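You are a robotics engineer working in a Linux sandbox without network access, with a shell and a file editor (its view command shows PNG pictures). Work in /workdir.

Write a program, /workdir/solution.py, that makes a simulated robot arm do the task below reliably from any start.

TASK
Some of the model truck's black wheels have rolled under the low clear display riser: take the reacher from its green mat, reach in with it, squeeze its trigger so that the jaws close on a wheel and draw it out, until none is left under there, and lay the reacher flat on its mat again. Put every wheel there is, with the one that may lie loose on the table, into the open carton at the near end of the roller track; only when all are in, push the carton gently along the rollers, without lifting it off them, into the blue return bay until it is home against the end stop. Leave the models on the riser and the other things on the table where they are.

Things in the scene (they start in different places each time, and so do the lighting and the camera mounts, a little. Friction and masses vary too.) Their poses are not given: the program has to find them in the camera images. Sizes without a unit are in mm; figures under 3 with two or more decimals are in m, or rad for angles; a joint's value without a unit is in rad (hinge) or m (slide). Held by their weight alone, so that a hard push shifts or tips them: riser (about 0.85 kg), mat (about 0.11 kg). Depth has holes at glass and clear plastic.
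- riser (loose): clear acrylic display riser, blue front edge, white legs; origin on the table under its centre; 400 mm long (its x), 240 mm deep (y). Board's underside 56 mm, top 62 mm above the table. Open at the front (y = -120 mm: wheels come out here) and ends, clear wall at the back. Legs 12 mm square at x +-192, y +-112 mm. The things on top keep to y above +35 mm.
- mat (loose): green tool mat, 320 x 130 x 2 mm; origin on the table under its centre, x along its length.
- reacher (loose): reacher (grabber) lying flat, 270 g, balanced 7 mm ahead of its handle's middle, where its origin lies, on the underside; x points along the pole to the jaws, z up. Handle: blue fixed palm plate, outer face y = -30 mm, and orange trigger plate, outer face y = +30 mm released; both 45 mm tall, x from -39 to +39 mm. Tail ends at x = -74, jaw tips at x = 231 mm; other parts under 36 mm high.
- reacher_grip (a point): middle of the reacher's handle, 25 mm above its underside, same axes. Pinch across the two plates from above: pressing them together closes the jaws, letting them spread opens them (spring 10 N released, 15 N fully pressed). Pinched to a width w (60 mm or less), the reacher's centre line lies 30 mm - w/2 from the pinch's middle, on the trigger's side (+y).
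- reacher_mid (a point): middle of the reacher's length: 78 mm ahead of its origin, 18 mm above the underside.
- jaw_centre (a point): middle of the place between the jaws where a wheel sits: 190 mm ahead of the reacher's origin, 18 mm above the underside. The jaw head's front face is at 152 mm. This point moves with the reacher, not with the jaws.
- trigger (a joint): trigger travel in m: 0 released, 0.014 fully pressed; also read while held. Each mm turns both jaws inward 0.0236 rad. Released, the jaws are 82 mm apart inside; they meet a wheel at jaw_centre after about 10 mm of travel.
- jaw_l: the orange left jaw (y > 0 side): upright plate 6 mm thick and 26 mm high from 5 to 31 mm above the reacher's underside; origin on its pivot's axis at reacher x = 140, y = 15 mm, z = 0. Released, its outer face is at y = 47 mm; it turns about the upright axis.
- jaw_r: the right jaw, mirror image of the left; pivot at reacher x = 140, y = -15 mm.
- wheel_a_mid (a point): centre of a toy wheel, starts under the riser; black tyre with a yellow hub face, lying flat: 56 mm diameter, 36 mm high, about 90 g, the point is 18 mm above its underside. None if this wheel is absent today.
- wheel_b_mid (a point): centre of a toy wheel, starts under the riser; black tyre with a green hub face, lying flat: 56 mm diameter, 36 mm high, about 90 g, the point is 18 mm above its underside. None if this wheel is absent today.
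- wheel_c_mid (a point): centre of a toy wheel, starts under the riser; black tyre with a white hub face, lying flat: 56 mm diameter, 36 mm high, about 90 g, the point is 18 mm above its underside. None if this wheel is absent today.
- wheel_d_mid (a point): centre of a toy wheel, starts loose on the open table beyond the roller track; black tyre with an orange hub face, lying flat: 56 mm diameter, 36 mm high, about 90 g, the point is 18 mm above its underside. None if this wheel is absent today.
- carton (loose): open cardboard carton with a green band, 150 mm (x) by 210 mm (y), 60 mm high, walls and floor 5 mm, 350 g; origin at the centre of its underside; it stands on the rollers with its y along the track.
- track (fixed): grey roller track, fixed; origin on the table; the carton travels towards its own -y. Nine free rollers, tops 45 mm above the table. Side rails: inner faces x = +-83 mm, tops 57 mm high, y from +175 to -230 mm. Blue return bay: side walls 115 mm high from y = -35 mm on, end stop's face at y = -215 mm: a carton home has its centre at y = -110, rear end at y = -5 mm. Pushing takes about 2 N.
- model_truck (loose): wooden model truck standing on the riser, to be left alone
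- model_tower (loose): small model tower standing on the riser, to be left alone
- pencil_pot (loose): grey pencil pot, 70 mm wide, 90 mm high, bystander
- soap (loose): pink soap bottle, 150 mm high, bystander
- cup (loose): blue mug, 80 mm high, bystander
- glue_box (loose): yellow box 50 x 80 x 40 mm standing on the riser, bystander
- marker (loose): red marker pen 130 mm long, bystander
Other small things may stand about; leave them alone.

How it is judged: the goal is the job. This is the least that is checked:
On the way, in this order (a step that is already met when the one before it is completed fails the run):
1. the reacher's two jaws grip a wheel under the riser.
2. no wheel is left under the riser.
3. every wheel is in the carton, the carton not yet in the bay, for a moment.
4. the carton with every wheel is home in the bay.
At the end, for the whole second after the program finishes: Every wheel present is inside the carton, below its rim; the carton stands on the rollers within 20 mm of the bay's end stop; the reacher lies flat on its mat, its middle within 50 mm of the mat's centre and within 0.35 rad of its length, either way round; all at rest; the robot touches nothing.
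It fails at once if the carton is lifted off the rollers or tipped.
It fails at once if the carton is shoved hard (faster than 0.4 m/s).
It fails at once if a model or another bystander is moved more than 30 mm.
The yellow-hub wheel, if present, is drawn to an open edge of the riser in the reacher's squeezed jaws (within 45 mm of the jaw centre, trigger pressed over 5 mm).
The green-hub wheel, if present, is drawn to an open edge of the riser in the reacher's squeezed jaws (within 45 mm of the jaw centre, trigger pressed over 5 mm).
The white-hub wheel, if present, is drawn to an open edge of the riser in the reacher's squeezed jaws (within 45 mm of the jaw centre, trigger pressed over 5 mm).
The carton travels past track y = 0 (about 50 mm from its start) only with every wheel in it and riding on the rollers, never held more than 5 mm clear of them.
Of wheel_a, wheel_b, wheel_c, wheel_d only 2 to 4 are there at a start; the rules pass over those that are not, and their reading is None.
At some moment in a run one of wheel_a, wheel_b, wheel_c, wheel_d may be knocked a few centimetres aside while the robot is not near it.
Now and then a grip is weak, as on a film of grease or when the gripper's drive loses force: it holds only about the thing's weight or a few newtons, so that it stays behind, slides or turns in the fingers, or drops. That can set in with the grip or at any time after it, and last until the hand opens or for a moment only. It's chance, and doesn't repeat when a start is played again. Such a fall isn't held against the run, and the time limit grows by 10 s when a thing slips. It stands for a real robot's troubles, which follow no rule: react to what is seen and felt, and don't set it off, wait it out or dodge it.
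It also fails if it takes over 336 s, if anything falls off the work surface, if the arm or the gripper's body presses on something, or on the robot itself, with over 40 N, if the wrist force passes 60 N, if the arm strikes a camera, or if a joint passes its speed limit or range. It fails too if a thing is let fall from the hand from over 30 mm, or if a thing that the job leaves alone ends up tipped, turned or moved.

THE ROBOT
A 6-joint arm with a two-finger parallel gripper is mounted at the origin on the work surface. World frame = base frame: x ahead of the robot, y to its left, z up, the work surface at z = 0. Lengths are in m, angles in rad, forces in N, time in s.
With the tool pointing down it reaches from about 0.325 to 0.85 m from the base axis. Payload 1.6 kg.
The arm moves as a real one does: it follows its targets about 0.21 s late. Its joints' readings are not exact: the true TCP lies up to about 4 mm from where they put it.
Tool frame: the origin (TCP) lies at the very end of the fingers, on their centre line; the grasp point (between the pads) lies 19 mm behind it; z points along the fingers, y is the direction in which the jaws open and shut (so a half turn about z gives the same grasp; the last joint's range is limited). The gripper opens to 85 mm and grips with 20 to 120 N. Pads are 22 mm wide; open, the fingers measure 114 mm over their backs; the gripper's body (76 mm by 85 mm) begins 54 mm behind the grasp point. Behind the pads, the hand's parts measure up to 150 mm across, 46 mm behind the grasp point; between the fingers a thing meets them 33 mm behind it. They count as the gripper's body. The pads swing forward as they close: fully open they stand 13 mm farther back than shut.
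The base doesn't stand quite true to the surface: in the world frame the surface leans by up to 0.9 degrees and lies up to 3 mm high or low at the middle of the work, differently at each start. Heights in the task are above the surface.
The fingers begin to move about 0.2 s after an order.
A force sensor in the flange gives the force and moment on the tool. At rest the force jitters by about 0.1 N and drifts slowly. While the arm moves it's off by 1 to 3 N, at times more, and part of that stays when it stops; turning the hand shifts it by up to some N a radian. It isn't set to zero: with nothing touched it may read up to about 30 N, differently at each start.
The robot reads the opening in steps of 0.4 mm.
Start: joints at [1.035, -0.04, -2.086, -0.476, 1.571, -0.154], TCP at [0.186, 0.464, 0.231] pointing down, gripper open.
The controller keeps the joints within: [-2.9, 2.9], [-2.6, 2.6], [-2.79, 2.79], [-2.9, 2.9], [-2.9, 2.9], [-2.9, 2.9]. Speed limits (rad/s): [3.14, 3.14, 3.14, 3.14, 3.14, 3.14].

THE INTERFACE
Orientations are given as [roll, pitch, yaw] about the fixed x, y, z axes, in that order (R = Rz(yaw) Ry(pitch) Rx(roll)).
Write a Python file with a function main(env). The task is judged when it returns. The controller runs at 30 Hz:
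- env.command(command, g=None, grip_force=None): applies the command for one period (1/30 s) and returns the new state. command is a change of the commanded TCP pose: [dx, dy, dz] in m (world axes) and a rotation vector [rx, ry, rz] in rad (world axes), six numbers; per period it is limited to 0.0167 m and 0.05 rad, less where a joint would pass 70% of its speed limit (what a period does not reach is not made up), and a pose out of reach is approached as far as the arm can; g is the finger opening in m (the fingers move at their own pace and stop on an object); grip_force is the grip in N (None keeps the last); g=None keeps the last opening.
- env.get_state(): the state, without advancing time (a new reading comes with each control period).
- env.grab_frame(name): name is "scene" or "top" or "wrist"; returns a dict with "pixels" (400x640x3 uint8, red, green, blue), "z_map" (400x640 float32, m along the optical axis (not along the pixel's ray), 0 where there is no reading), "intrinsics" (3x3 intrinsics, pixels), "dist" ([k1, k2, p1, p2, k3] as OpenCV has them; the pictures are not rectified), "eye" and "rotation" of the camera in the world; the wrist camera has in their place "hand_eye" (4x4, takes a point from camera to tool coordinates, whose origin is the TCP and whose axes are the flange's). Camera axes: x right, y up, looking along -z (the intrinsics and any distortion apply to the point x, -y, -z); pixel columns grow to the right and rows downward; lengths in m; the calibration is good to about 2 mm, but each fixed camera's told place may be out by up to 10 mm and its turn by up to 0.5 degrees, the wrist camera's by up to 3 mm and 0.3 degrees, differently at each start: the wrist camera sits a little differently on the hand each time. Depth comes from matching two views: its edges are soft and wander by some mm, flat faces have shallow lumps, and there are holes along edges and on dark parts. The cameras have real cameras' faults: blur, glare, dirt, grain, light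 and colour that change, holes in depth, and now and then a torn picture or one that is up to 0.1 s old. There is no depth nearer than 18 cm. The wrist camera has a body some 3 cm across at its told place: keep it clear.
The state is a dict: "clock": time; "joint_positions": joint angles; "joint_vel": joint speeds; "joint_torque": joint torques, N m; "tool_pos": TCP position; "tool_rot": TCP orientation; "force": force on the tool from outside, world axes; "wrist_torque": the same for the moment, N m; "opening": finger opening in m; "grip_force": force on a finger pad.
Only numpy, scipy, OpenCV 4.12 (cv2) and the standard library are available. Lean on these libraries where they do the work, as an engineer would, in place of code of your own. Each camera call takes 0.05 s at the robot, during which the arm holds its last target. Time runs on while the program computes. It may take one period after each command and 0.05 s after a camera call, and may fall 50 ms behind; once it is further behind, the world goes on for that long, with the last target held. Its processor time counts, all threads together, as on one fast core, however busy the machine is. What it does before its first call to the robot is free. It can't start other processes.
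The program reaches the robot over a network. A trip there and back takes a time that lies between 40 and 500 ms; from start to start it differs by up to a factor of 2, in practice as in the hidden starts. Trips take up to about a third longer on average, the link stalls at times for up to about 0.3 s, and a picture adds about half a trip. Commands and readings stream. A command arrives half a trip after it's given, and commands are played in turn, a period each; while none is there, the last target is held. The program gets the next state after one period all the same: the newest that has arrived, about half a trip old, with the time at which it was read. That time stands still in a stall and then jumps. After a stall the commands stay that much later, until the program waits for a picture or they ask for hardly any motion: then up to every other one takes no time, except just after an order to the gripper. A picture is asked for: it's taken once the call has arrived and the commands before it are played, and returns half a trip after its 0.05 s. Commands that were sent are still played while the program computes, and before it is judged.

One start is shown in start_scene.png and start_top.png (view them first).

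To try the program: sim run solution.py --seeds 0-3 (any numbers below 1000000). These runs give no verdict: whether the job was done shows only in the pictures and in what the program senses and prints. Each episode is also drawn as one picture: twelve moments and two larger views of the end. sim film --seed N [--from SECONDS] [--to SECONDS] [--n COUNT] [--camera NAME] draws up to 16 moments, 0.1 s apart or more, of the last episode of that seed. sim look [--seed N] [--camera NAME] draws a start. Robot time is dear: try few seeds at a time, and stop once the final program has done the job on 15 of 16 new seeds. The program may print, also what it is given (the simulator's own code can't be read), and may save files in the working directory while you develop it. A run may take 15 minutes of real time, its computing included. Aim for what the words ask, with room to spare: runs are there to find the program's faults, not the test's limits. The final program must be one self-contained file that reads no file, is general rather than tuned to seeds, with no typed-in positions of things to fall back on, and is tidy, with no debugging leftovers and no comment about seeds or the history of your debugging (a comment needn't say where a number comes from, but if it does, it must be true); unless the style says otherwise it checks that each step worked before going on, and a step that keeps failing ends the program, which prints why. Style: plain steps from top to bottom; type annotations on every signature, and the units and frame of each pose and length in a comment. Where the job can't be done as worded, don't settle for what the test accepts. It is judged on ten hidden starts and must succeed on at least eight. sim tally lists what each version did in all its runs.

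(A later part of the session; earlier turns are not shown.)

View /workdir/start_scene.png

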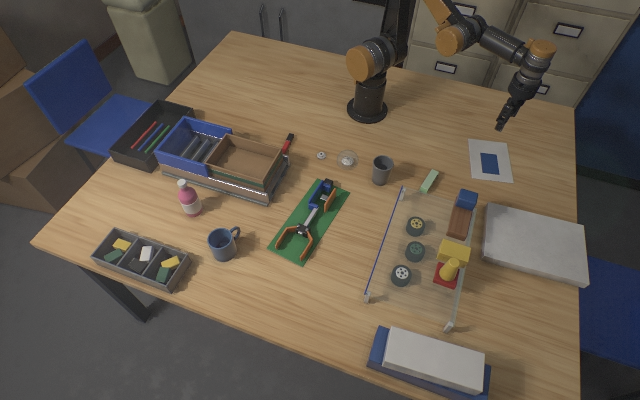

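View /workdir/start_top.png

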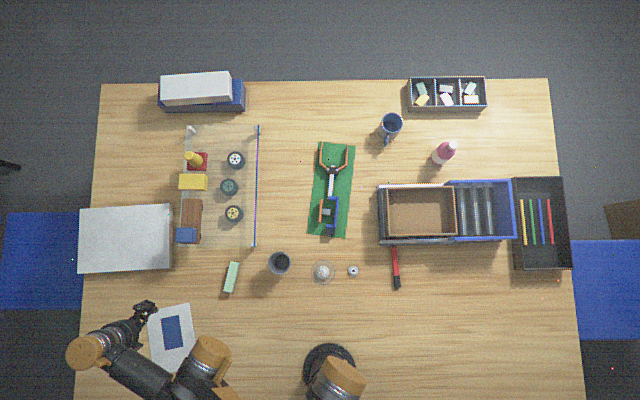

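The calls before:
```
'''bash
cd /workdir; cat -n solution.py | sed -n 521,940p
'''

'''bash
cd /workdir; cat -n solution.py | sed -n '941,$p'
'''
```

```text
   521	        self.forces.append(self.state["force"])
   522	
   523	    def wait(self, seconds: float) -> None:
   524	        for _ in range(round(seconds * RATE)):
   525	            self.step()
   526	
   527	    def wait_until(self, done: Callable[[], bool], readings: int, limit: float) -> None:
   528	        """Hold still until done() on so many fresh readings in a row, or for limit (s)."""
   529	        count = 0
   530	        for _ in range(round(limit * RATE)):
   531	            clock = self.state["clock"]
   532	            self.step()
   533	            count = count + (self.state["clock"] > clock) if done() else 0
   534	            if count >= readings:
   535	                return
   536	
   537	    def settle(self) -> None:
   538	        """Wait until the arm has caught up with its commands and stands still."""
   539	        self.wait(0.1 + self.trip)
   540	        self.wait_until(lambda: np.abs(self.state["joint_vel"]).max() < 0.01
   541	                        and np.linalg.norm(self.state["tool_pos"] - self.position) < 0.004, 3, 2.0)
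   542	
   543	    def move(self, pose: Pose, height: float, speed: float = 0.35, pivot: float = 0.0,
   544	             stop: Callable[[], bool] | None = None, pitch: float = 0.0) -> bool:
   545	        """Go to a hand pose and TCP height (m) at a top speed (m/s); False if stop() cut it short.
   546	
   547	        The point pivot (m) ahead of the TCP moves in a straight line while the hand turns.
   548	        A negative pitch (rad) leans the hand back, away from its camera's side.
   549	        """
   550	        start = np.r_[shifted(self.pose, pivot), self.height, self.pitch]
   551	        end = np.r_[shifted(np.r_[pose[:2], wrap(pose[2])], pivot), height, pitch]
   552	        length, angle = np.linalg.norm((end - start)[[0, 1, 3]]), np.linalg.norm((end - start)[[2, 4]])
   553	        duration = max(1.5 * length / speed, 1.5 * angle / min(1.3, 5 * speed), np.sqrt(6 * length / ACCELERATION), 0.2)
   554	        lean = Rotation.from_rotvec([self.plane[1], -self.plane[0], 0.0])
   555	        for t in np.linspace(0, 1, int(duration * RATE) + 2)[1:]:
   556	            now = start + (end - start) * t * t * (3 - 2 * t)
   557	            xy = to_table(now[:3], [-pivot, 0.0])
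   558	            position = np.r_[xy, now[3] + self.plane @ np.r_[xy, 1]]
   559	            rotation = lean * Rotation.from_euler("xyz", [np.pi, now[4], now[2]])
   560	            self.step(np.r_[position - self.position, (rotation * self.rotation.inv()).as_rotvec()])
   561	            self.position, self.rotation, self.pitch = position, rotation, now[4]
   562	            if stop is not None and stop():
   563	                return False
   564	        self.wait(0.1)
   565	        return True
   566	
   567	    def pushed(self, limit: float) -> Callable[[], bool]:
   568	        """A test for the force having changed by over limit (N) from what it is now."""
   569	        zero = self.force
   570	        return lambda: bool(np.linalg.norm(self.force - zero) > limit)
   571	
   572	    def fingers(self, opening: float, grip: float | None = None) -> float:
   573	        """Order an opening (m) and a grip (N); returns the opening (m) at which the fingers stop."""
   574	        self.step(opening=opening, grip=grip)
   575	        self.wait(0.35 + self.trip)
   576	        recent: deque[float] = deque(maxlen=4)
   577	
   578	        def still() -> bool:
   579	            recent.append(self.state["opening"])
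   580	            return max(recent) - min(recent) < 0.0005
   581	
   582	        self.wait_until(still, 5, 3.0)
   583	        return float(self.state["opening"])
   584	
   585	    def grab(self, camera: str) -> dict[str, Any]:
   586	        """A raw frame. The time that it takes, 0.05 s and 1.5 trips, tells the network's delay."""
   587	        clock = self.state["clock"]
   588	        frame = self.env.grab_frame(camera)
   589	        self.state = self.env.get_state()
   590	        self.trip += 0.5 * (float(np.clip((self.state["clock"] - clock - 0.05) / 1.5, 0.04, 0.7)) - self.trip)
   591	        return frame
   592	
   593	    def shoot(self, camera: str) -> Shot:
   594	        """A picture; for the wrist camera the arm must be at rest."""
   595	        frame = self.grab(camera)
   596	        if camera not in self.rays:
   597	            self.rays[camera] = camera_rays(frame)
   598	        if camera != "wrist":
   599	            axes = Rotation.from_euler("xyz", frame["rotation"]).as_matrix()
   600	            return Shot(frame, self.rays[camera], axes, frame["eye"] + self.camera_shift[camera])
   601	        tool = Rotation.from_euler("xyz", self.state["tool_rot"]).as_matrix()
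   602	        mount = frame["hand_eye"]
   603	        return Shot(frame, self.rays[camera], tool @ mount[:3, :3], self.state["tool_pos"] + tool @ mount[:3, 3])
   604	
   605	    def close_up(self, point: Sequence[float]) -> Array:
   606	        """The wrist picture (121 x 121 pixels) round a point between the fingers (m, tool frame)."""
   607	        frame = self.grab("wrist")
   608	        x, y, z, _ = np.linalg.solve(frame["hand_eye"], [*point, 1.0])
   609	        u, v, w = frame["intrinsics"] @ [x, -y, -z]
   610	        patch = cv2.getRectSubPix(frame["pixels"], (121, 121), (u / w, v / w), patchType=cv2.CV_32F)
   611	        return cv2.GaussianBlur(patch / max(patch.mean(), 1.0), (0, 0), 1.2)
   612	
   613	    def look_down(self, spot: Array, yaw: float, height: float) -> Shot:
   614	        """With an empty hand at this yaw and TCP height (m), a wrist picture of a table spot (m)."""
   615	        if self.height < TRAVEL_HEIGHT - 0.002:
   616	            self.move(self.pose, TRAVEL_HEIGHT)
   617	        hand = shifted(np.r_[spot[:2], yaw], -0.055, 0.017)  # the camera comes just beyond the spot
   618	        radius = np.linalg.norm(hand[:2])
   619	        hand[:2] *= np.clip(radius, REACH[0] + 0.02, REACH[1] - 0.06) / radius
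   620	        self.move(hand, height)
   621	        self.settle()
   622	        shot = self.shoot("wrist")
   623	        self.take_pose_as_target()
   624	        self.table_points.append(shot.table_points[::5])
   625	        self.plane = fit_plane(np.vstack(self.table_points))[0]
   626	        return shot
   627	
   628	
   629	def picture_shift(before: Array, after: Array) -> float:
   630	    """How far (pixels) the middle of one grey close-up has moved in another; infinite if it is gone."""
   631	    margin = 20
   632	    match = cv2.matchTemplate(after, before[margin:-margin, margin:-margin], cv2.TM_CCOEFF_NORMED)
   633	    _, likeness, _, at = cv2.minMaxLoc(match)
   634	    return float(np.linalg.norm(np.subtract(at, margin))) if likeness > 0.55 else np.inf
   635	
   636	
   637	# ---------------------------------------------------------------------------- first look
   638	
   639	@dataclass
   640	class Scene:
   641	    """What is known of the things. Wheels are [x, y, height of the upper face] (m, table frame)."""
   642	    riser: Pose
   643	    mat: Pose
   644	    reacher: Pose
   645	    track: Pose
   646	    carton: Pose
   647	    riser_wheels: list[Array] = field(default_factory=list)  # under the riser or just before it
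   648	    far_wheels: list[Array] = field(default_factory=list)  # elsewhere, outside the carton
   649	    sightings: list[Array] = field(default_factory=list)  # of riser wheels, by the fixed cameras
   650	    wheel_count: int = 0
   651	    boxed_count: int = 0
   652	
   653	
   654	# The table under and before the riser (m): middle along the riser's y, and half size.
   655	RISER_ZONE_Y = -0.110
   656	RISER_ZONE_HALF = np.array([0.240, 0.190])
   657	# A wheel whose centre is less than this far (m) before the riser is out of the hand's reach.
   658	WITHIN_REACH = 0.035
   659	
   660	
   661	def in_riser_zone(riser: Pose, wheel: Array) -> bool:
   662	    return bool((np.abs(to_local(shifted(riser, 0, RISER_ZONE_Y), wheel)) < RISER_ZONE_HALF).all())
   663	
   664	
   665	def depth_under(riser: Pose, point: Array) -> float:
   666	    """How far (m) a point lies behind the riser's front edge; negative before it."""
   667	    return float(to_local(riser, point)[1] + RISER_HALF[1])
   668	
   669	
   670	def needs_reacher(riser: Pose, wheel: Array) -> bool:
   671	    return in_riser_zone(riser, wheel) and depth_under(riser, wheel) > -WITHIN_REACH
   672	
   673	
   674	def riser_zone_wheels(shot: Shot, riser: Pose) -> list[Array]:
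   675	    return find_wheels(shot, shifted(riser, 0, RISER_ZONE_Y), RISER_ZONE_HALF, riser)
   676	
   677	
   678	def first_look(robot: Robot) -> Scene:
   679	    """Find everything with the fixed cameras, and line them up with the wrist camera on the riser."""
   680	    risers: dict[str, Pose] = {}
   681	    mat = track = None
   682	    for attempt in range(5):
   683	        for camera in ("top", "scene"):
   684	            shot = robot.shoot(camera)
   685	            if (riser := find_riser(shot)) is not None:
   686	                risers[camera] = riser
   687	            mat = find_mat(shot, WORK_AREA, WORK_HALF) if mat is None else mat
   688	            track = find_track(shot) if track is None else track
   689	        if mat is not None and track is not None and len(risers) >= (2 if attempt < 2 else 1):
   690	            break
   691	    else:
   692	        raise Failure("the fixed cameras do not show the riser, the mat and the track")
   693	    scene = Scene(next(iter(risers.values())), mat, shifted(mat, -REACHER_MID), track,
   694	                  shifted(track, 0, CARTON_START))
   695	
   696	    survey_riser(robot, scene)
   697	    for camera, riser in risers.items():
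   698	        edge = to_table(riser, [0, -RISER_HALF[1]])
   699	        robot.camera_shift[camera][:2] = to_table(scene.riser, [0, -RISER_HALF[1]]) - edge
   700	    return scene
   701	
   702	
   703	def near_one(wheel: Array, others: Sequence[Array], within: float = 0.006) -> bool:
   704	    """Whether one of the others lies within a distance (m) of the wheel."""
   705	    return any(apart(wheel, other) < within for other in others)
   706	
   707	
   708	def survey_riser(robot: Robot, scene: Scene) -> None:
   709	    """Measure the riser and the wheels under and before it with the wrist camera."""
   710	    for aside, needed in ((0.0, 0.85), (0.03, 0.80), (-0.03, 0.65)):
   711	        shot = robot.look_down(to_table(scene.riser, [aside, -0.085]), scene.riser[2] + np.pi / 2, 0.250)
   712	        riser, share = fit_riser(shot, scene.riser)
   713	        if share > needed:
   714	            break
   715	    else:
   716	        raise Failure("the wrist camera does not show the riser's edge")
   717	    wheels = riser_zone_wheels(shot, riser)
   718	
   719	    # A wheel that has gone from its place may lie under the models: look in from the front.
   720	    for old in scene.riser_wheels:
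   721	        if needs_reacher(riser, old) and not near_one(old, wheels, 0.015):
   722	            shot = robot.look_down(to_table(riser, [to_local(riser, old)[0], -0.190]), riser[2], 0.170)
   723	            wheels += [wheel for wheel in riser_zone_wheels(shot, riser) if not near_one(wheel, wheels, 0.035)]
   724	
   725	    scene.riser, scene.riser_wheels, scene.sightings = riser, wheels, []
   726	    hidden = sum(needs_reacher(riser, wheel) for wheel in wheels)
   727	    robot.report(f"wheels under the riser: {hidden}, before it: {len(wheels) - hidden}")
   728	
   729	
   730	def follow_wheels(robot: Robot, scene: Scene) -> list[Array]:
   731	    """Bring the riser's wheels up to date with the fixed cameras; returns those that have vanished.
   732	
   733	    A wheel has moved if two pictures agree on its new place; a further one under the riser,
   734	    where no depth bears it out, needs both cameras.
   735	    """
   736	    known = scene.riser_wheels
   737	    sightings: dict[str, list[Array]] = {"scene": [], "top": []}
   738	    for camera, other_camera in (("scene", "top"), ("top", "scene"), ("scene", "top")):
   739	        seen = riser_zone_wheels(robot.shoot(camera), scene.riser)
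   740	        earlier = sightings["scene"] + sightings["top"]
   741	        for wheel in seen:
   742	            if near_one(wheel, known) or not near_one(wheel, earlier):
   743	                continue
   744	            gone = [i for i, old in enumerate(known) if apart(wheel, old) < 0.18 and not near_one(old, seen)]
   745	            if gone:
   746	                known[min(gone, key=lambda i: apart(wheel, known[i]))] = wheel
   747	            elif near_one(wheel, sightings[other_camera]) or not needs_reacher(scene.riser, wheel):
   748	                known.append(wheel)
   749	        sightings[camera] += seen
   750	        hidden = [wheel for wheel in known if needs_reacher(scene.riser, wheel)]
   751	        if all(near_one(wheel, known) for wheel in seen) and all(near_one(wheel, seen) for wheel in hidden):
   752	            break
   753	    fresh = sightings["scene"] + sightings["top"]
   754	    vanished = [wheel for wheel in hidden if near_one(wheel, scene.sightings) and not near_one(wheel, fresh, 0.010)]
   755	    scene.sightings += fresh
   756	    return vanished
   757	
   758	
   759	# ---------------------------------------------------------------------------- the reacher
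   760	
   761	PINCH_X = 0.002  # m, reacher frame: just behind its balance point, so a slip tips the jaws down
   762	PINCH_HEIGHT = 0.008  # m, TCP above the table on the lying reacher
   763	HOVER_HEIGHT = PINCH_HEIGHT + 0.005  # m, TCP: the reacher clears the mat and fits under the board
   764	CARRY_HEIGHT = PINCH_HEIGHT + 0.045  # m, TCP: the reacher clears the wheels
   765	HOLD_WIDTH = 0.0575  # m, fingers: the trigger's spring holds the reacher, with its jaws open
   766	SQUEEZE_WIDTH = 0.040  # m, fingers: beyond the trigger's travel
   767	SQUEEZE_FORCE = 28.0  # N
   768	EMPTY_WIDTH = 0.0464  # m, fingers: at that force they stop at 45.4 mm on empty jaws, over 47 mm on a wheel
   769	WEAK_WIDTH = 0.0545  # m, fingers: even a wheel at the jaws' tips lets them close further than this
   770	PARK_DISTANCE = 0.070  # m, from the riser's edge to the jaw centre before and after a reach
   771	REACH_SLANTS = np.linspace(-0.8, 0.8, 17)  # rad, from square to the riser's edge
   772	REACH_SHORTFALLS = (0.0, 0.010, 0.019, 0.026)  # m, reacher frame: the wheel ahead of the jaw centre
   773	REACH_OFFSETS = (0.0, -0.004, 0.004)  # m, reacher frame: the jaw centre beside the wheel
   774	HANDLE_FRONT = (0.047, 0.010, -0.030)  # m, tool frame: the blue front of the held handle
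   775	
   776	
   777	class Slip(Exception):
   778	    """The reacher is no longer held as it was taken."""
   779	
   780	
   781	def survey_reacher(robot: Robot, scene: Scene) -> bool:
   782	    """Measure the reacher and the mat with the wrist camera; True if the reacher lies flat."""
   783	    for attempt in range(4):
   784	        across = scene.reacher[2] + np.pi / 2 + 0.5 * (attempt % 2)
   785	        yaw = wrap(across - np.pi / 4, np.pi) + np.pi / 4  # the half turn that suits the last joint
   786	        shot = robot.look_down(shifted(scene.reacher, REACHER_MID), yaw, 0.170 + 0.02 * attempt)
   787	        reacher = find_reacher(shot, scene.reacher, np.pi if attempt else 0.5)
   788	        if reacher is not None:
   789	            mat = find_mat(shot, scene.mat, (0.25, 0.20))
   790	            scene.reacher, scene.mat = reacher, scene.mat if mat is None else mat
   791	            raised = shot.points[shot.between(0.015, 0.090)]
   792	            on_pole = raised[bar_distance(to_local(reacher, raised), REACHER_BARS[4:6]) < 0.004, 2]
   793	            return len(on_pole) < 20 or bool(np.median(on_pole) < 0.036)
   794	    raise Failure("the reacher is not to be seen")
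   795	
   796	
   797	def is_on_mat(scene: Scene) -> bool:
   798	    return bool(apart(shifted(scene.reacher, REACHER_MID), scene.mat) < 0.030
   799	                and abs(wrap(scene.reacher[2] - scene.mat[2], np.pi)) < 0.17)
   800	
   801	
   802	def hand_for(jaws: Pose, width: float) -> Pose:
   803	    """Hand pose that puts the jaw centre at a pose, with the handle pinched to a width (m)."""
   804	    return shifted(jaws, PINCH_X - JAW_CENTRE, -(HANDLE_WIDTH - width) / 2)
   805	
   806	
   807	class HeldReacher:
   808	    """The reacher in the hand. Every move watches the grip, and raises Slip if it is lost."""
   809	
   810	    def __init__(self, robot: Robot, scene: Scene) -> None:
   811	        """Take the reacher from where it lies."""
   812	        self.robot, self.scene = robot, scene
   813	        pinch = shifted(scene.reacher, PINCH_X)
   814	        robot.move(pinch, 0.090)
   815	        robot.move(pinch, 0.060)
   816	        if not robot.move(pinch, PINCH_HEIGHT, 0.08, stop=robot.pushed(12.0)):
   817	            raise Slip("the fingers met something above the handle")
   818	        robot.settle()
   819	        robot.fingers(HOLD_WIDTH, SQUEEZE_FORCE)
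   820	        self.as_taken = self.handle_picture()
   821	        self.move(robot.pose, HOVER_HEIGHT, 0.05, limit=30.0)  # closing has pressed it onto the mat
   822	        self.check_seat()
   823	
   824	    def handle_picture(self) -> Array:
   825	        """A close-up of the handle's front that shows only its blue."""
   826	        blue = blueness(self.robot.close_up(HANDLE_FRONT))
   827	        return np.maximum(blue, np.percentile(blue, 70))
   828	
   829	    def jaws(self) -> Pose:
   830	        """Pose of the jaw centre."""
   831	        return shifted(self.robot.pose, JAW_CENTRE - PINCH_X)
   832	
   833	    def lost(self) -> bool:
   834	        return self.robot.state["grip_force"] < 4.0
   835	
   836	    def check_seat(self) -> None:
   837	        """Raise Slip unless the fingers feel the handle and it shows within about 3 mm of where it was."""
   838	        self.robot.settle()
   839	        in_view = depth_under(self.scene.riser, self.jaws()) < 0.110  # else the riser's blue edge is in the way
   840	        if self.lost() or (in_view and all(picture_shift(self.as_taken, self.handle_picture()) > 7 for _ in range(2))):
   841	            raise Slip("the reacher has moved in the fingers")
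   842	
   843	    def move(self, pose: Pose, height: float, speed: float, pivot: float = 0.0, limit: float = 8.0) -> None:
   844	        """As Robot.move, stopping if the force changes by over limit (N)."""
   845	        pushed = self.robot.pushed(limit)
   846	        done = self.robot.move(pose, height, speed, pivot, lambda: self.lost() or pushed())
   847	        self.scene.reacher = shifted(self.robot.pose, -PINCH_X)
   848	        if not done:
   849	            raise Slip("the fingers feel no handle" if self.lost() else "the reacher ran into something")
   850	
   851	    def carry_and_rest(self, pose: Pose) -> None:
   852	        """Carry the reacher over the wheels to a hand pose, and rest it on the table, which levels it."""
   853	        inside = depth_under(self.scene.riser, self.jaws()) + PARK_DISTANCE
   854	        inward = np.sin(self.jaws()[2] - self.scene.riser[2])
   855	        if inside > 0.010 and inward > 0.5:  # the jaws cannot rise until they are clear of the board
   856	            self.move(shifted(self.robot.pose, -inside / inward), HOVER_HEIGHT, 0.10)
   857	        self.move(self.robot.pose, CARRY_HEIGHT, 0.12)
   858	        self.check_seat()
   859	        self.move(pose, CARRY_HEIGHT, 0.22, REACHER_MID)
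   860	        self.move(pose, PINCH_HEIGHT + 0.0005, 0.08, limit=30.0)
   861	
   862	    def draw_out(self, wheel: Array, jaws: Pose) -> bool:
   863	        """From before the riser, bring the jaw centre to a pose, squeeze the wheel and park it outside.
   864	
   865	        Returns whether the jaws held the wheel all the way.
   866	        """
   867	        robot, riser = self.robot, self.scene.riser
   868	        deep = depth_under(riser, jaws) > 0.120  # the handle's plates come to the board: keep them lower
   869	        self.move(hand_for(jaws, HOLD_WIDTH), HOVER_HEIGHT - 0.0025 * deep, 0.10)
   870	        self.check_seat()
   871	        follow_wheels(robot, self.scene)
   872	        if not near_one(wheel, self.scene.riser_wheels, 0.015):  # closing jaws would push it further in
   873	            robot.report("the wheel moved while the jaws went in")
   874	            return False
   875	        wheel = min(self.scene.riser_wheels, key=lambda other: apart(other, wheel))
   876	        width = robot.fingers(SQUEEZE_WIDTH)
   877	        if width > WEAK_WIDTH:
   878	            raise Slip("the trigger does not go in")
   879	        outside = entry_pose(riser, jaws)
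   880	        if width > EMPTY_WIDTH:
   881	            parked = parking_pose(riser, outside, [other for other in self.scene.riser_wheels if other is not wheel])
   882	            for pose in (outside, parked):
   883	                self.move(hand_for(pose, width), HOVER_HEIGHT + 0.001, 0.10)
   884	            robot.settle()
   885	        held = width > EMPTY_WIDTH and EMPTY_WIDTH < robot.state["opening"] < WEAK_WIDTH
   886	        if held:
   887	            wheel[:2] = shifted(parked, to_local(jaws, wheel)[0])[:2]
   888	        robot.report(f"{'wheel drawn out' if held else 'no wheel in the jaws'}, handle at {1000 * width:.1f} mm")
   889	        robot.fingers(HOLD_WIDTH)
   890	        self.check_seat()
   891	        return held
   892	
   893	    def lay_on_mat(self) -> None:
   894	        """Rest the reacher along the middle of its mat, or a little aside if a wheel is in the way."""
   895	        along = np.r_[self.scene.mat[:2], wrap(self.scene.mat[2], np.pi)]  # jaws away from the robot
   896	        wheels = np.array(self.scene.riser_wheels).reshape(-1, 3)
   897	        jaws = max((shifted(along, JAW_CENTRE - REACHER_MID, aside) for aside in (0.0, -0.01, 0.01, -0.02, 0.02)),
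   898	                   key=lambda jaws: min(lane_clearance(jaws, wheels, WHEEL_RADIUS), 0.006))
   899	        self.carry_and_rest(hand_for(jaws, HOLD_WIDTH))
   900	
   901	
   902	def let_go(robot: Robot) -> None:
   903	    """Open the fingers, with the hand low if the reacher may still be in them."""
   904	    robot.settle()
   905	    if robot.state["grip_force"] > 1.0 and robot.height > HOVER_HEIGHT + 0.003:
   906	        robot.move(robot.pose, HOVER_HEIGHT, 0.04, stop=robot.pushed(10.0))
   907	        robot.settle()
   908	    robot.fingers(OPEN)
   909	
   910	
   911	def entry_pose(riser: Pose, jaws: Pose) -> Pose:
   912	    """The jaws' pose drawn straight back until their centre is PARK_DISTANCE before the riser."""
   913	    return shifted(jaws, -(depth_under(riser, jaws) + PARK_DISTANCE) / np.sin(jaws[2] - riser[2]))
   914	
   915	
   916	def lane_clearance(jaws: Pose, things: Array, radius: float) -> float:
   917	    """Least gap (m) to round things of a radius (m; centres in the table frame) as the open jaws go in."""
   918	    x, y = to_local(jaws, things.reshape(-1, things.shape[-1])).T
   919	    beyond = np.maximum(x - (JAW_TIP - JAW_CENTRE), 0)
   920	    return float(np.hypot(beyond, np.maximum(np.abs(y) - JAW_OUTSIDE, 0)).min(initial=1.0) - radius)
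   921	
   922	
   923	def choose_reach(scene: Scene) -> tuple[Array, Pose] | None:
   924	    """The next wheel and the pose for the jaw centre on it; None if there is none to be reached.
   925	
   926	    Outer wheels go first, square on and deep in the jaws. A wheel that lies close to another,
   927	    or far in, is taken at a slant or nearer the jaws' tips.
   928	    """
   929	    riser, best, choice = scene.riser, -np.inf, None
   930	    legs = to_table(riser, FRONT_LEGS)
   931	    for wheel in scene.riser_wheels:
   932	        if not needs_reacher(riser, wheel):
   933	            continue
   934	        others = np.array([other for other in scene.riser_wheels if other is not wheel]).reshape(-1, 3)
   935	        parked = others[np.array([not needs_reacher(riser, other) for other in others], bool)]
   936	        for slant, short, aside in product(REACH_SLANTS, REACH_SHORTFALLS, REACH_OFFSETS):
   937	            jaws = shifted(np.r_[wheel[:2], riser[2] + np.pi / 2 + slant], -short, aside)
   938	            hand_gap = -depth_under(riser, hand_for(jaws, HOLD_WIDTH)) - 0.018 - 0.060 * abs(np.sin(slant))
   939	            start_x = to_local(riser, hand_for(entry_pose(riser, jaws), HOLD_WIDTH))[0]
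   940	            if (hand_gap < 0.006 or abs(start_x) > 0.17 or lane_clearance(jaws, legs, 0.009) < 0.005
```

```text
   941	                    or lane_clearance(jaws, parked, WHEEL_RADIUS) < 0.002):
   942	                continue
   943	            score = (min(lane_clearance(jaws, others, WHEEL_RADIUS), 0.005) + 0.3 * min(hand_gap, 0.042)
   944	                     - 0.015 * abs(slant) - 0.15 * short - 0.5 * abs(aside) + 0.01 * abs(to_local(riser, wheel)[0]))
   945	            if score > best:
   946	                best, choice = score, (wheel, jaws)
   947	    return choice
   948	
   949	
   950	def parking_pose(riser: Pose, outside: Pose, others: Sequence[Array]) -> Pose:
   951	    """Where to slide a drawn-out wheel along the riser's edge, out of the other wheels' lanes."""
   952	    start = to_local(riser, outside)[0]
   953	    lanes = np.array([to_local(riser, other)[0] for other in others])
   954	    parked = np.array([not needs_reacher(riser, other) for other in others], bool)
   955	
   956	    def merit(x: float) -> float:
   957	        passed = np.abs(lanes[parked] - np.clip(lanes[parked], min(x, start), max(x, start)))
   958	        if x != start and (passed < min(0.085, np.abs(lanes[parked] - start).min(initial=1.0))).any():
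   959	            return -np.inf
   960	        return np.abs(lanes - x).min(initial=0.115) - 0.05 * abs(x - start)
   961	
   962	    x = max([start, *np.linspace(-0.14, 0.14, 29)], key=merit)
   963	    return np.r_[outside[:2] + turn(riser[2]) @ [x - start, 0.0], outside[2]]
   964	
   965	
   966	def draw_wheels_out(robot: Robot, scene: Scene, reacher: HeldReacher) -> None:
   967	    """Draw out one wheel after another, looking at them just before and after each reach."""
   968	    misses = 0
   969	    for _ in range(7):
   970	        choice = choose_reach(scene)
   971	        if choice is None or misses == 2:
   972	            return
   973	        entry = hand_for(entry_pose(scene.riser, choice[1]), HOLD_WIDTH)
   974	        reacher.carry_and_rest(entry)
   975	        reacher.move(entry, HOVER_HEIGHT, 0.05, limit=30.0)
   976	        reacher.check_seat()
   977	        if follow_wheels(robot, scene):
   978	            robot.report("a wheel has gone from its place: laying the reacher down to look for it")
   979	            return
   980	        choice = choose_reach(scene)
   981	        if choice is not None and apart(hand_for(entry_pose(scene.riser, choice[1]), HOLD_WIDTH), entry) < 0.003:
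   982	            misses += not reacher.draw_out(*choice)
   983	            follow_wheels(robot, scene)
   984	
   985	
   986	def empty_riser(robot: Robot, scene: Scene) -> None:
   987	    """Take the reacher, draw the wheels out and lay it on its mat, until a look shows all that done."""
   988	    for _ in range(7):
   989	        flat = survey_reacher(robot, scene)
   990	        follow_wheels(robot, scene)
   991	        if flat and is_on_mat(scene) and choose_reach(scene) is None:
   992	            robot.report("the reacher lies on its mat")
   993	            return
   994	        try:
   995	            reacher = HeldReacher(robot, scene)
   996	            if flat:  # one that was taken askew goes to the mat first, to be taken afresh
   997	                draw_wheels_out(robot, scene, reacher)
   998	            reacher.lay_on_mat()
   999	        except Slip as slip:
  1000	            robot.report(f"{slip}: letting go to take the reacher afresh")
  1001	        let_go(robot)
  1002	        survey_riser(robot, scene)
  1003	    raise Failure("the work with the reacher kept failing")
  1004	
  1005	
  1006	# ---------------------------------------------------------------------------- wheels into the carton
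  1007	
  1008	PICK_WIDTH = 0.078  # m, fingers on the way down to a wheel
  1009	RELEASE_WIDTH = 0.067  # m, fingers after letting a wheel go in the carton
  1010	WHEEL_GRIP = 25.0  # N
  1011	GRIP_DEPTH = 0.027  # m, TCP below a gripped wheel's upper face
  1012	STANDING_GRIP_DEPTH = 0.044  # m, TCP below the top of a wheel that stands on its tread
  1013	LAYING_PITCH = -0.95  # rad: a standing wheel tips over at 0.57
  1014	WHEEL_CARRY_HEIGHT = CARTON_RIM + 0.040  # m, TCP
  1015	SET_DOWN_HEIGHT = CARTON_FLOOR + WHEEL_HEIGHT - GRIP_DEPTH + 0.003  # m, TCP
  1016	HELD_HUB = (0.0, 0.0, -GRIP_DEPTH)  # m, tool frame: the hub face of a gripped wheel
  1017	TABLE_TOPS = (WHEEL_HEIGHT, 0.060, 0.084)  # m, upper faces of wheels on the table or on low things
  1018	CARTON_TOPS = (CARTON_FLOOR + WHEEL_HEIGHT, CARTON_FLOOR + 0.060)  # m, on its floor or on other wheels
  1019	# Places for four wheels in the order of filling: x, y (m) and hand yaw (rad), carton frame.
  1020	CARTON_SLOTS = [(-0.033, 0.0, 0.0), (0.033, 0.0, 0.0), (0.0, -0.062, np.pi / 2), (0.0, 0.062, np.pi / 2)]
  1021	
  1022	
  1023	def hand_clearance(hand: Pose, height: float, width: float, obstacles: Array) -> float:
  1024	    """Least gap (m) between points (table frame) and the hand coming down to a pose and TCP height (m)."""
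  1025	    # Boxes in the hand's frame (m), mirrored in y and reaching upwards: x range, y range, lowest z.
  1026	    boxes = np.array([
  1027	        [-0.012, 0.012, width / 2, width / 2 + 0.015, 0.005],  # pads
  1028	        [-0.020, 0.020, 0.0, width / 2 + 0.033, 0.055],  # links
  1029	        [-0.040, 0.040, 0.0, 0.045, 0.070],  # body
  1030	        [0.040, 0.095, 0.0, 0.040, 0.120]])  # camera
  1031	    x, y = to_local(hand, obstacles).T[:, :, None]
  1032	    gaps = [np.maximum(boxes[:, 0] - x, x - boxes[:, 1]), np.maximum(boxes[:, 2] - abs(y), abs(y) - boxes[:, 3]),
  1033	            boxes[:, 4] + height - obstacles[:, 2:]]
  1034	    return float(np.linalg.norm(np.maximum(gaps, 0), axis=0).min(initial=1.0))
  1035	
  1036	
  1037	def outline_points(pose: Pose, half: Array, height: float) -> Array:
  1038	    """Points (m, table frame) round a rectangle of +-half (m) in the pose's frame, at a height (m)."""
  1039	    corners = np.array([[-1, -1], [1, -1], [1, 1], [-1, 1]]) * half
  1040	    xy = to_table(pose, np.linspace(corners, np.roll(corners, 1, axis=0), 50).reshape(-1, 2))
  1041	    return np.c_[xy, np.full(len(xy), height)]
  1042	
  1043	
  1044	def solid_points(points: Array) -> Array:
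  1045	    """Depth points (m), thinned, without the stray ones that float about edges."""
  1046	    points = thinned(points, 0.002)
  1047	    if len(points) == 0:
  1048	        return points
  1049	    return thinned(points[KDTree(points).query_ball_point(points, 0.005, return_length=True) >= 8], 0.004)
  1050	
  1051	
  1052	def surroundings(shot: Shot, wheel: Array, riser: Pose) -> Array:
  1053	    """Points (m, table frame) of what stands round a wheel, with the riser's board, which gives no depth."""
  1054	    distance = apart(shot.points, wheel)
  1055	    around = shot.points[(distance > WHEEL_RADIUS + 0.007) & (distance < 0.13) & (shot.points[:, 2] > 0.008)]
  1056	    return np.vstack([solid_points(around), outline_points(riser, RISER_HALF, RISER_TOP)])
  1057	
  1058	
  1059	def choose_grasp(found: Lump, height: float, obstacles: Array) -> tuple[Pose, float]:
  1060	    """Hand pose across a wheel's tread that keeps best clear of obstacles at a TCP height (m), and the gap (m)."""
  1061	    yaws = np.linspace(-1.7, 1.7, 35) if found.axle is None else [wrap(found.axle, np.pi)]
  1062	    hands = [np.r_[found.wheel[:2], yaw] for yaw in yaws]
  1063	    return max(((hand, hand_clearance(hand, height, PICK_WIDTH, obstacles)) for hand in hands),
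  1064	               key=lambda grasp: min(grasp[1], 0.020) - 0.002 * abs(grasp[0][2]))
  1065	
  1066	
  1067	def choose_slot(shot: Shot, carton: Pose) -> Pose:
  1068	    """Hand pose for setting a wheel down on a free part of the carton's floor."""
  1069	    inner = CARTON_HALF - CARTON_WALL
  1070	    inside = (np.abs(to_local(carton, shot.points)) < inner - 0.010).all(1)
  1071	    content = solid_points(shot.points[inside & shot.between(CARTON_FLOOR + 0.025, 0.15)])
  1072	    obstacles = np.vstack([content, outline_points(carton, inner, CARTON_RIM)])
  1073	
  1074	    def placed(x: float, y: float, yaw: float) -> Pose:
  1075	        return np.r_[to_table(carton, [x, y]), carton[2] + yaw]
  1076	
  1077	    def gap(hand: Pose) -> float:
  1078	        return min(apart(obstacles, hand).min() - WHEEL_RADIUS,
  1079	                   hand_clearance(hand, SET_DOWN_HEIGHT, RELEASE_WIDTH, obstacles))
  1080	
  1081	    for slot in CARTON_SLOTS:
  1082	        if gap(placed(*slot)) > 0.004:
  1083	            return placed(*slot)
  1084	    return max((placed(x, y, yaw) for x in np.linspace(-0.036, 0.036, 9) for y in np.linspace(-0.066, 0.066, 15)
  1085	                for yaw in np.linspace(-np.pi / 4, np.pi / 2, 4)), key=gap)
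  1086	
  1087	
  1088	def in_carton(scene: Scene, wheel: Array) -> bool:
  1089	    return bool((np.abs(to_local(scene.carton, wheel)) < CARTON_HALF).all())
  1090	
  1091	
  1092	def survey_carton(robot: Robot, scene: Scene) -> tuple[Shot, list[Array]]:
  1093	    """Measure the track and the carton; returns the wrist picture and the wheels flat in the carton."""
  1094	    for aside in (0.0, 0.02, -0.02, 0.04):
  1095	        middle = to_local(scene.track, scene.carton)[1] / 2 - 0.030 + aside
  1096	        shot = robot.look_down(to_table(scene.track, [0.0, middle]), scene.track[2], 0.260)
  1097	        if (poses := fit_track_and_carton(shot, scene.track)) is not None:
  1098	            scene.track, scene.carton = poses
  1099	            boxed = find_wheels(shot, scene.carton, CARTON_HALF - 0.020, scene.riser, CARTON_TOPS)
  1100	            scene.boxed_count = count_boxed(shot, scene.carton, boxed)
  1101	            robot.report(f"wheels in the carton: {scene.boxed_count} of {scene.wheel_count}")
  1102	            return shot, boxed
  1103	    raise Failure("the wrist camera does not show the carton and the bay")
  1104	
  1105	
  1106	def count_boxed(shot: Shot, carton: Pose, boxed: Sequence[Array]) -> int:
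  1107	    """Wheels in the carton: those that lie flat, and by the room they take any that lean or stand."""
  1108	    inside = (np.abs(to_local(carton, shot.points)) < CARTON_HALF - CARTON_WALL - 0.010).all(1)
  1109	    content = solid_points(shot.points[inside & shot.between(CARTON_FLOOR + 0.015, 0.15)])
  1110	    for wheel in boxed:
  1111	        content = content[apart(content, wheel) > WHEEL_RADIUS + 0.007]
  1112	    area = len(thinned(content[:, :2], 0.006)) * 0.006 ** 2
  1113	    return len(boxed) + int(area / (np.pi * WHEEL_RADIUS ** 2) + 0.55)
  1114	
  1115	
  1116	def loose_wheels(shot: Shot, scene: Scene, area: Pose, half: Sequence[float], tops: Sequence[float]) -> list[Lump]:
  1117	    """The wheels in a wrist picture that the hand can get at, however they lie; area and tops as for find_wheels."""
  1118	    flat = find_wheels(shot, area, half, scene.riser, tops)
  1119	    fallen = [lump for lump in find_lumps(shot, area, half, scene.track) if not near_one(lump.wheel, flat, 0.035)]
  1120	    return [lump for lump in [Lump(wheel, None) for wheel in flat] + fallen
  1121	            if not needs_reacher(scene.riser, lump.wheel)
  1122	            and not (in_carton(scene, lump.wheel) and (lump.wheel[2] < CARTON_RIM - 0.002 or lump.axle is not None))]
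  1123	
  1124	
  1125	def grip_wheel(robot: Robot, found: Lump, obstacles: Array) -> bool:
  1126	    """Come down on a wheel and close the fingers across its tread; False if they did not close on it."""
  1127	    height = found.wheel[2] - (GRIP_DEPTH if found.axle is None else STANDING_GRIP_DEPTH)
  1128	    hand, gap = choose_grasp(found, height, obstacles)
  1129	    if not REACH[0] < np.linalg.norm(hand[:2]) < REACH[1]:
  1130	        raise Failure("a wheel has rolled out of the arm's reach")
  1131	    if gap <= 0:
  1132	        robot.report("there is no room for the hand round a wheel")
  1133	        return False
  1134	    robot.move(hand, max(TRAVEL_HEIGHT, found.wheel[2] + 0.040))
  1135	    pushed = robot.pushed(10.0)
  1136	    if (robot.move(hand, found.wheel[2] + 0.012, 0.25 if gap > 0.008 else 0.06, stop=pushed)
  1137	            and robot.move(hand, height, 0.07, stop=pushed)):
  1138	        robot.settle()
  1139	        if abs(robot.fingers(0.025, WHEEL_GRIP) - 2 * WHEEL_RADIUS) < 0.006:
  1140	            return True
  1141	    robot.report("the fingers did not close on the wheel")
  1142	    robot.fingers(PICK_WIDTH)
  1143	    return False
  1144	
  1145	
  1146	def lay_wheel_flat(robot: Robot, scene: Scene) -> Array:
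  1147	    """Lean a gripped, standing wheel past its tipping point before the riser and let go; returns where."""
  1148	    robot.report("laying flat a wheel that stands on its tread")
  1149	    spot = np.r_[to_table(scene.riser, [0.0, -RISER_HALF[1] - 0.090]), scene.riser[2] + np.pi / 2]
  1150	    robot.move(robot.pose, TRAVEL_HEIGHT, 0.20)
  1151	    robot.move(spot, TRAVEL_HEIGHT, 0.30)
  1152	    robot.move(spot, 0.070, 0.20, pitch=LAYING_PITCH)
  1153	    robot.move(spot, 0.029, 0.05, stop=robot.pushed(8.0), pitch=LAYING_PITCH)
  1154	    robot.settle()
  1155	    robot.fingers(OPEN)
  1156	    robot.move(spot, 0.100, 0.15, pitch=LAYING_PITCH)
  1157	    return np.r_[spot[:2], WHEEL_HEIGHT]
  1158	
  1159	
  1160	def pick_wheel(robot: Robot, scene: Scene, guess: Array) -> bool:
  1161	    """Find a wheel near a guess and grip it, lying flat; False if that did not come off."""
  1162	    for _ in range(3):
  1163	        robot.step(opening=PICK_WIDTH)
  1164	        shot = robot.look_down(guess, 0.0, max(0.200, guess[2] + 0.110))
  1165	        seen = loose_wheels(shot, scene, np.r_[guess[:2], 0.0], (0.09, 0.14), sorted({*TABLE_TOPS, guess[2]}))
  1166	        if not seen:
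  1167	            robot.report("no wheel is where one was expected")
  1168	            return False
  1169	        found = min(seen, key=lambda lump: apart(lump.wheel, guess))
  1170	        guess = found.wheel
  1171	        if grip_wheel(robot, found, surroundings(shot, found.wheel, scene.riser)):
  1172	            if found.axle is None:
  1173	                return True
  1174	            guess = lay_wheel_flat(robot, scene)
  1175	    return False
  1176	
  1177	
  1178	def box_wheel(robot: Robot, slot: Pose) -> bool:
  1179	    """Carry the gripped wheel to a hand pose in the carton and set it down; False if it fell on the way."""
  1180	    width = robot.state["opening"]
  1181	
  1182	    def dropped() -> bool:
  1183	        return robot.state["opening"] < min(width - 0.008, 0.033)
  1184	
  1185	    def hub_picture() -> Array:
  1186	        grey = np.log(robot.close_up(HELD_HUB).mean(-1) + 0.3)
  1187	        return (grey - cv2.GaussianBlur(grey, (0, 0), 5))[8:-8, 8:-8]
  1188	
  1189	    as_taken = hub_picture()
  1190	    if (robot.move(robot.pose, max(WHEEL_CARRY_HEIGHT, robot.height + 0.04), 0.20, stop=dropped)
  1191	            and robot.move(slot, WHEEL_CARRY_HEIGHT, 0.30, stop=dropped)):
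  1192	        robot.settle()
  1193	        # A wheel that has slid hangs lower, by about 1 mm a pixel, and must not be pressed onto the floor.
  1194	        slid = min(0.001 * picture_shift(as_taken, hub_picture()), 0.018)
  1195	        robot.move(slot, SET_DOWN_HEIGHT + slid, 0.08, stop=robot.pushed(8.0))
  1196	    robot.settle()
  1197	    held = not dropped()
  1198	    robot.report("wheel set down in the carton" if held else "the wheel slipped from the fingers")
  1199	    if held:
  1200	        robot.fingers(RELEASE_WIDTH)
  1201	    return held
  1202	
  1203	
  1204	def search_table(robot: Robot, scene: Scene) -> int:
  1205	    """Note the wheels that the fixed cameras show away from the riser; returns how many both of them show."""
  1206	    top, side = ([wheel for wheel in find_wheels(robot.shoot(camera), WORK_AREA, WORK_HALF, scene.riser)
  1207	                  if not needs_reacher(scene.riser, wheel) and not near_one(wheel, scene.riser_wheels, 0.04)]
  1208	                 for camera in ("top", "scene"))
  1209	    scene.far_wheels = top + [wheel for wheel in side if not near_one(wheel, top, 0.04)]
  1210	    return len(top) + len(side) - len(scene.far_wheels)
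  1211	
  1212	
  1213	def sweep_for_wheels(robot: Robot, scene: Scene) -> list[Array]:
  1214	    """Look the work area over with the wrist camera, quarter by quarter, until a lost wheel shows."""
  1215	    robot.report("searching the table for a lost wheel")
  1216	    for x, y in ((-0.11, -0.22), (0.13, -0.22), (0.13, 0.10), (-0.11, 0.10)):
  1217	        area = shifted(WORK_AREA, x, y)
  1218	        seen = loose_wheels(robot.look_down(area, 0.0, 0.300), scene, area, (0.14, 0.30), TABLE_TOPS)
  1219	        if seen:
  1220	            return [lump.wheel for lump in seen]
  1221	    return []
  1222	
  1223	
  1224	def fill_carton(robot: Robot, scene: Scene) -> None:
  1225	    """Put the wheels that the hand can reach into the carton, counting them there after each."""
  1226	    todo = [wheel for wheel in scene.riser_wheels if not needs_reacher(scene.riser, wheel)] + scene.far_wheels
  1227	    hidden = sum(needs_reacher(scene.riser, wheel) for wheel in scene.riser_wheels)
  1228	    for _ in range(12):
  1229	        shot, boxed = survey_carton(robot, scene)
  1230	        if not todo:
  1231	            todo = [wheel for wheel in boxed if wheel[2] > CARTON_RIM - 0.002]  # lying on top of others
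  1232	        if not todo and scene.boxed_count + hidden < scene.wheel_count:
  1233	            todo = sweep_for_wheels(robot, scene)
  1234	        if not todo:
  1235	            return
  1236	        slot = choose_slot(shot, scene.carton)
  1237	        if pick_wheel(robot, scene, todo.pop(0)) and not box_wheel(robot, slot):
  1238	            todo.append(np.r_[robot.pose[:2], WHEEL_HEIGHT])
  1239	    raise Failure("the wheels could not be got into the carton")
  1240	
  1241	
  1242	# ---------------------------------------------------------------------------- the carton into the bay
  1243	
  1244	PUSH_HEIGHT = 0.072  # m, TCP: low on the carton's rear wall, above the rails
  1245	PUSH_WIDTH = 0.030  # m, fingers: two points of contact keep the carton straight
  1246	PAD_HALF_WIDTH = 0.011  # m
  1247	
  1248	
  1249	def push_carton(robot: Robot, scene: Scene) -> None:
  1250	    """Push the carton's rear wall with the sides of the fingers until the end stop is felt."""
  1251	    across, along = to_local(scene.track, scene.carton)
  1252	
  1253	    def behind(centre: float) -> Pose:
  1254	        """Hand pose that touches the carton when its centre is at this track y (m)."""
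  1255	        xy = to_table(scene.track, [across, centre + CARTON_HALF[1] + PAD_HALF_WIDTH])
  1256	        return np.r_[xy, scene.track[2] - np.pi / 2]
  1257	
  1258	    robot.step(opening=PUSH_WIDTH)
  1259	    robot.move(behind(along + 0.020), WHEEL_CARRY_HEIGHT)
  1260	    robot.move(behind(along + 0.020), PUSH_HEIGHT, 0.12)
  1261	    robot.settle()
  1262	    if robot.move(behind(CARTON_HOME + 0.008), PUSH_HEIGHT, 0.05, stop=robot.pushed(12.0)):
  1263	        robot.settle()
  1264	        creep = 0.001 / (0.35 + 1.3 * robot.trip)  # m/s: 1 mm in the time that it takes to react
  1265	        robot.move(behind(CARTON_HOME - 0.007), PUSH_HEIGHT, creep, stop=robot.pushed(4.5))
  1266	    robot.move(shifted(robot.pose, -0.015), PUSH_HEIGHT, 0.03)
  1267	
  1268	
  1269	def push_carton_home(robot: Robot, scene: Scene) -> None:
  1270	    """With every wheel counted in the carton, push it until a look shows it against the end stop."""
  1271	    for _ in range(3):
  1272	        survey_carton(robot, scene)
  1273	        if scene.boxed_count >= scene.wheel_count:
  1274	            break
  1275	    else:
  1276	        raise Failure("a wheel is neither in the carton nor to be seen on the table")
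  1277	    for allowed in (0.004, 0.006, 0.010):  # m
  1278	        push_carton(robot, scene)
  1279	        survey_carton(robot, scene)
  1280	        gap = to_local(scene.track, scene.carton)[1] - CARTON_HOME
  1281	        robot.report(f"the carton is {1000 * gap:.0f} mm from the end stop")
  1282	        if gap < allowed:
  1283	            return
  1284	    raise Failure("the carton does not go home")
  1285	
  1286	
  1287	# ---------------------------------------------------------------------------- the job
  1288	
  1289	def do_job(robot: Robot) -> None:
  1290	    scene = first_look(robot)
  1291	    scene.wheel_count = len(scene.riser_wheels) + search_table(robot, scene)
  1292	
  1293	    # One round does the work and the next confirms it; further rounds pick up what has slipped.
  1294	    for _ in range(4):
  1295	        empty_riser(robot, scene)
  1296	        if not scene.riser_wheels and not scene.far_wheels and scene.boxed_count >= scene.wheel_count:
  1297	            break
  1298	        fill_carton(robot, scene)
  1299	        survey_riser(robot, scene)
  1300	        search_table(robot, scene)
  1301	    else:
  1302	        raise Failure("not every wheel could be found and put into the carton")
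  1303	
  1304	    push_carton_home(robot, scene)
  1305	
  1306	
  1307	def main(env: Any) -> None:
  1308	    robot = Robot(env)
  1309	    try:
  1310	        do_job(robot)
  1311	        robot.report("done")
  1312	    except Failure as failure:
  1313	        robot.report(f"stopped: {failure}")
```

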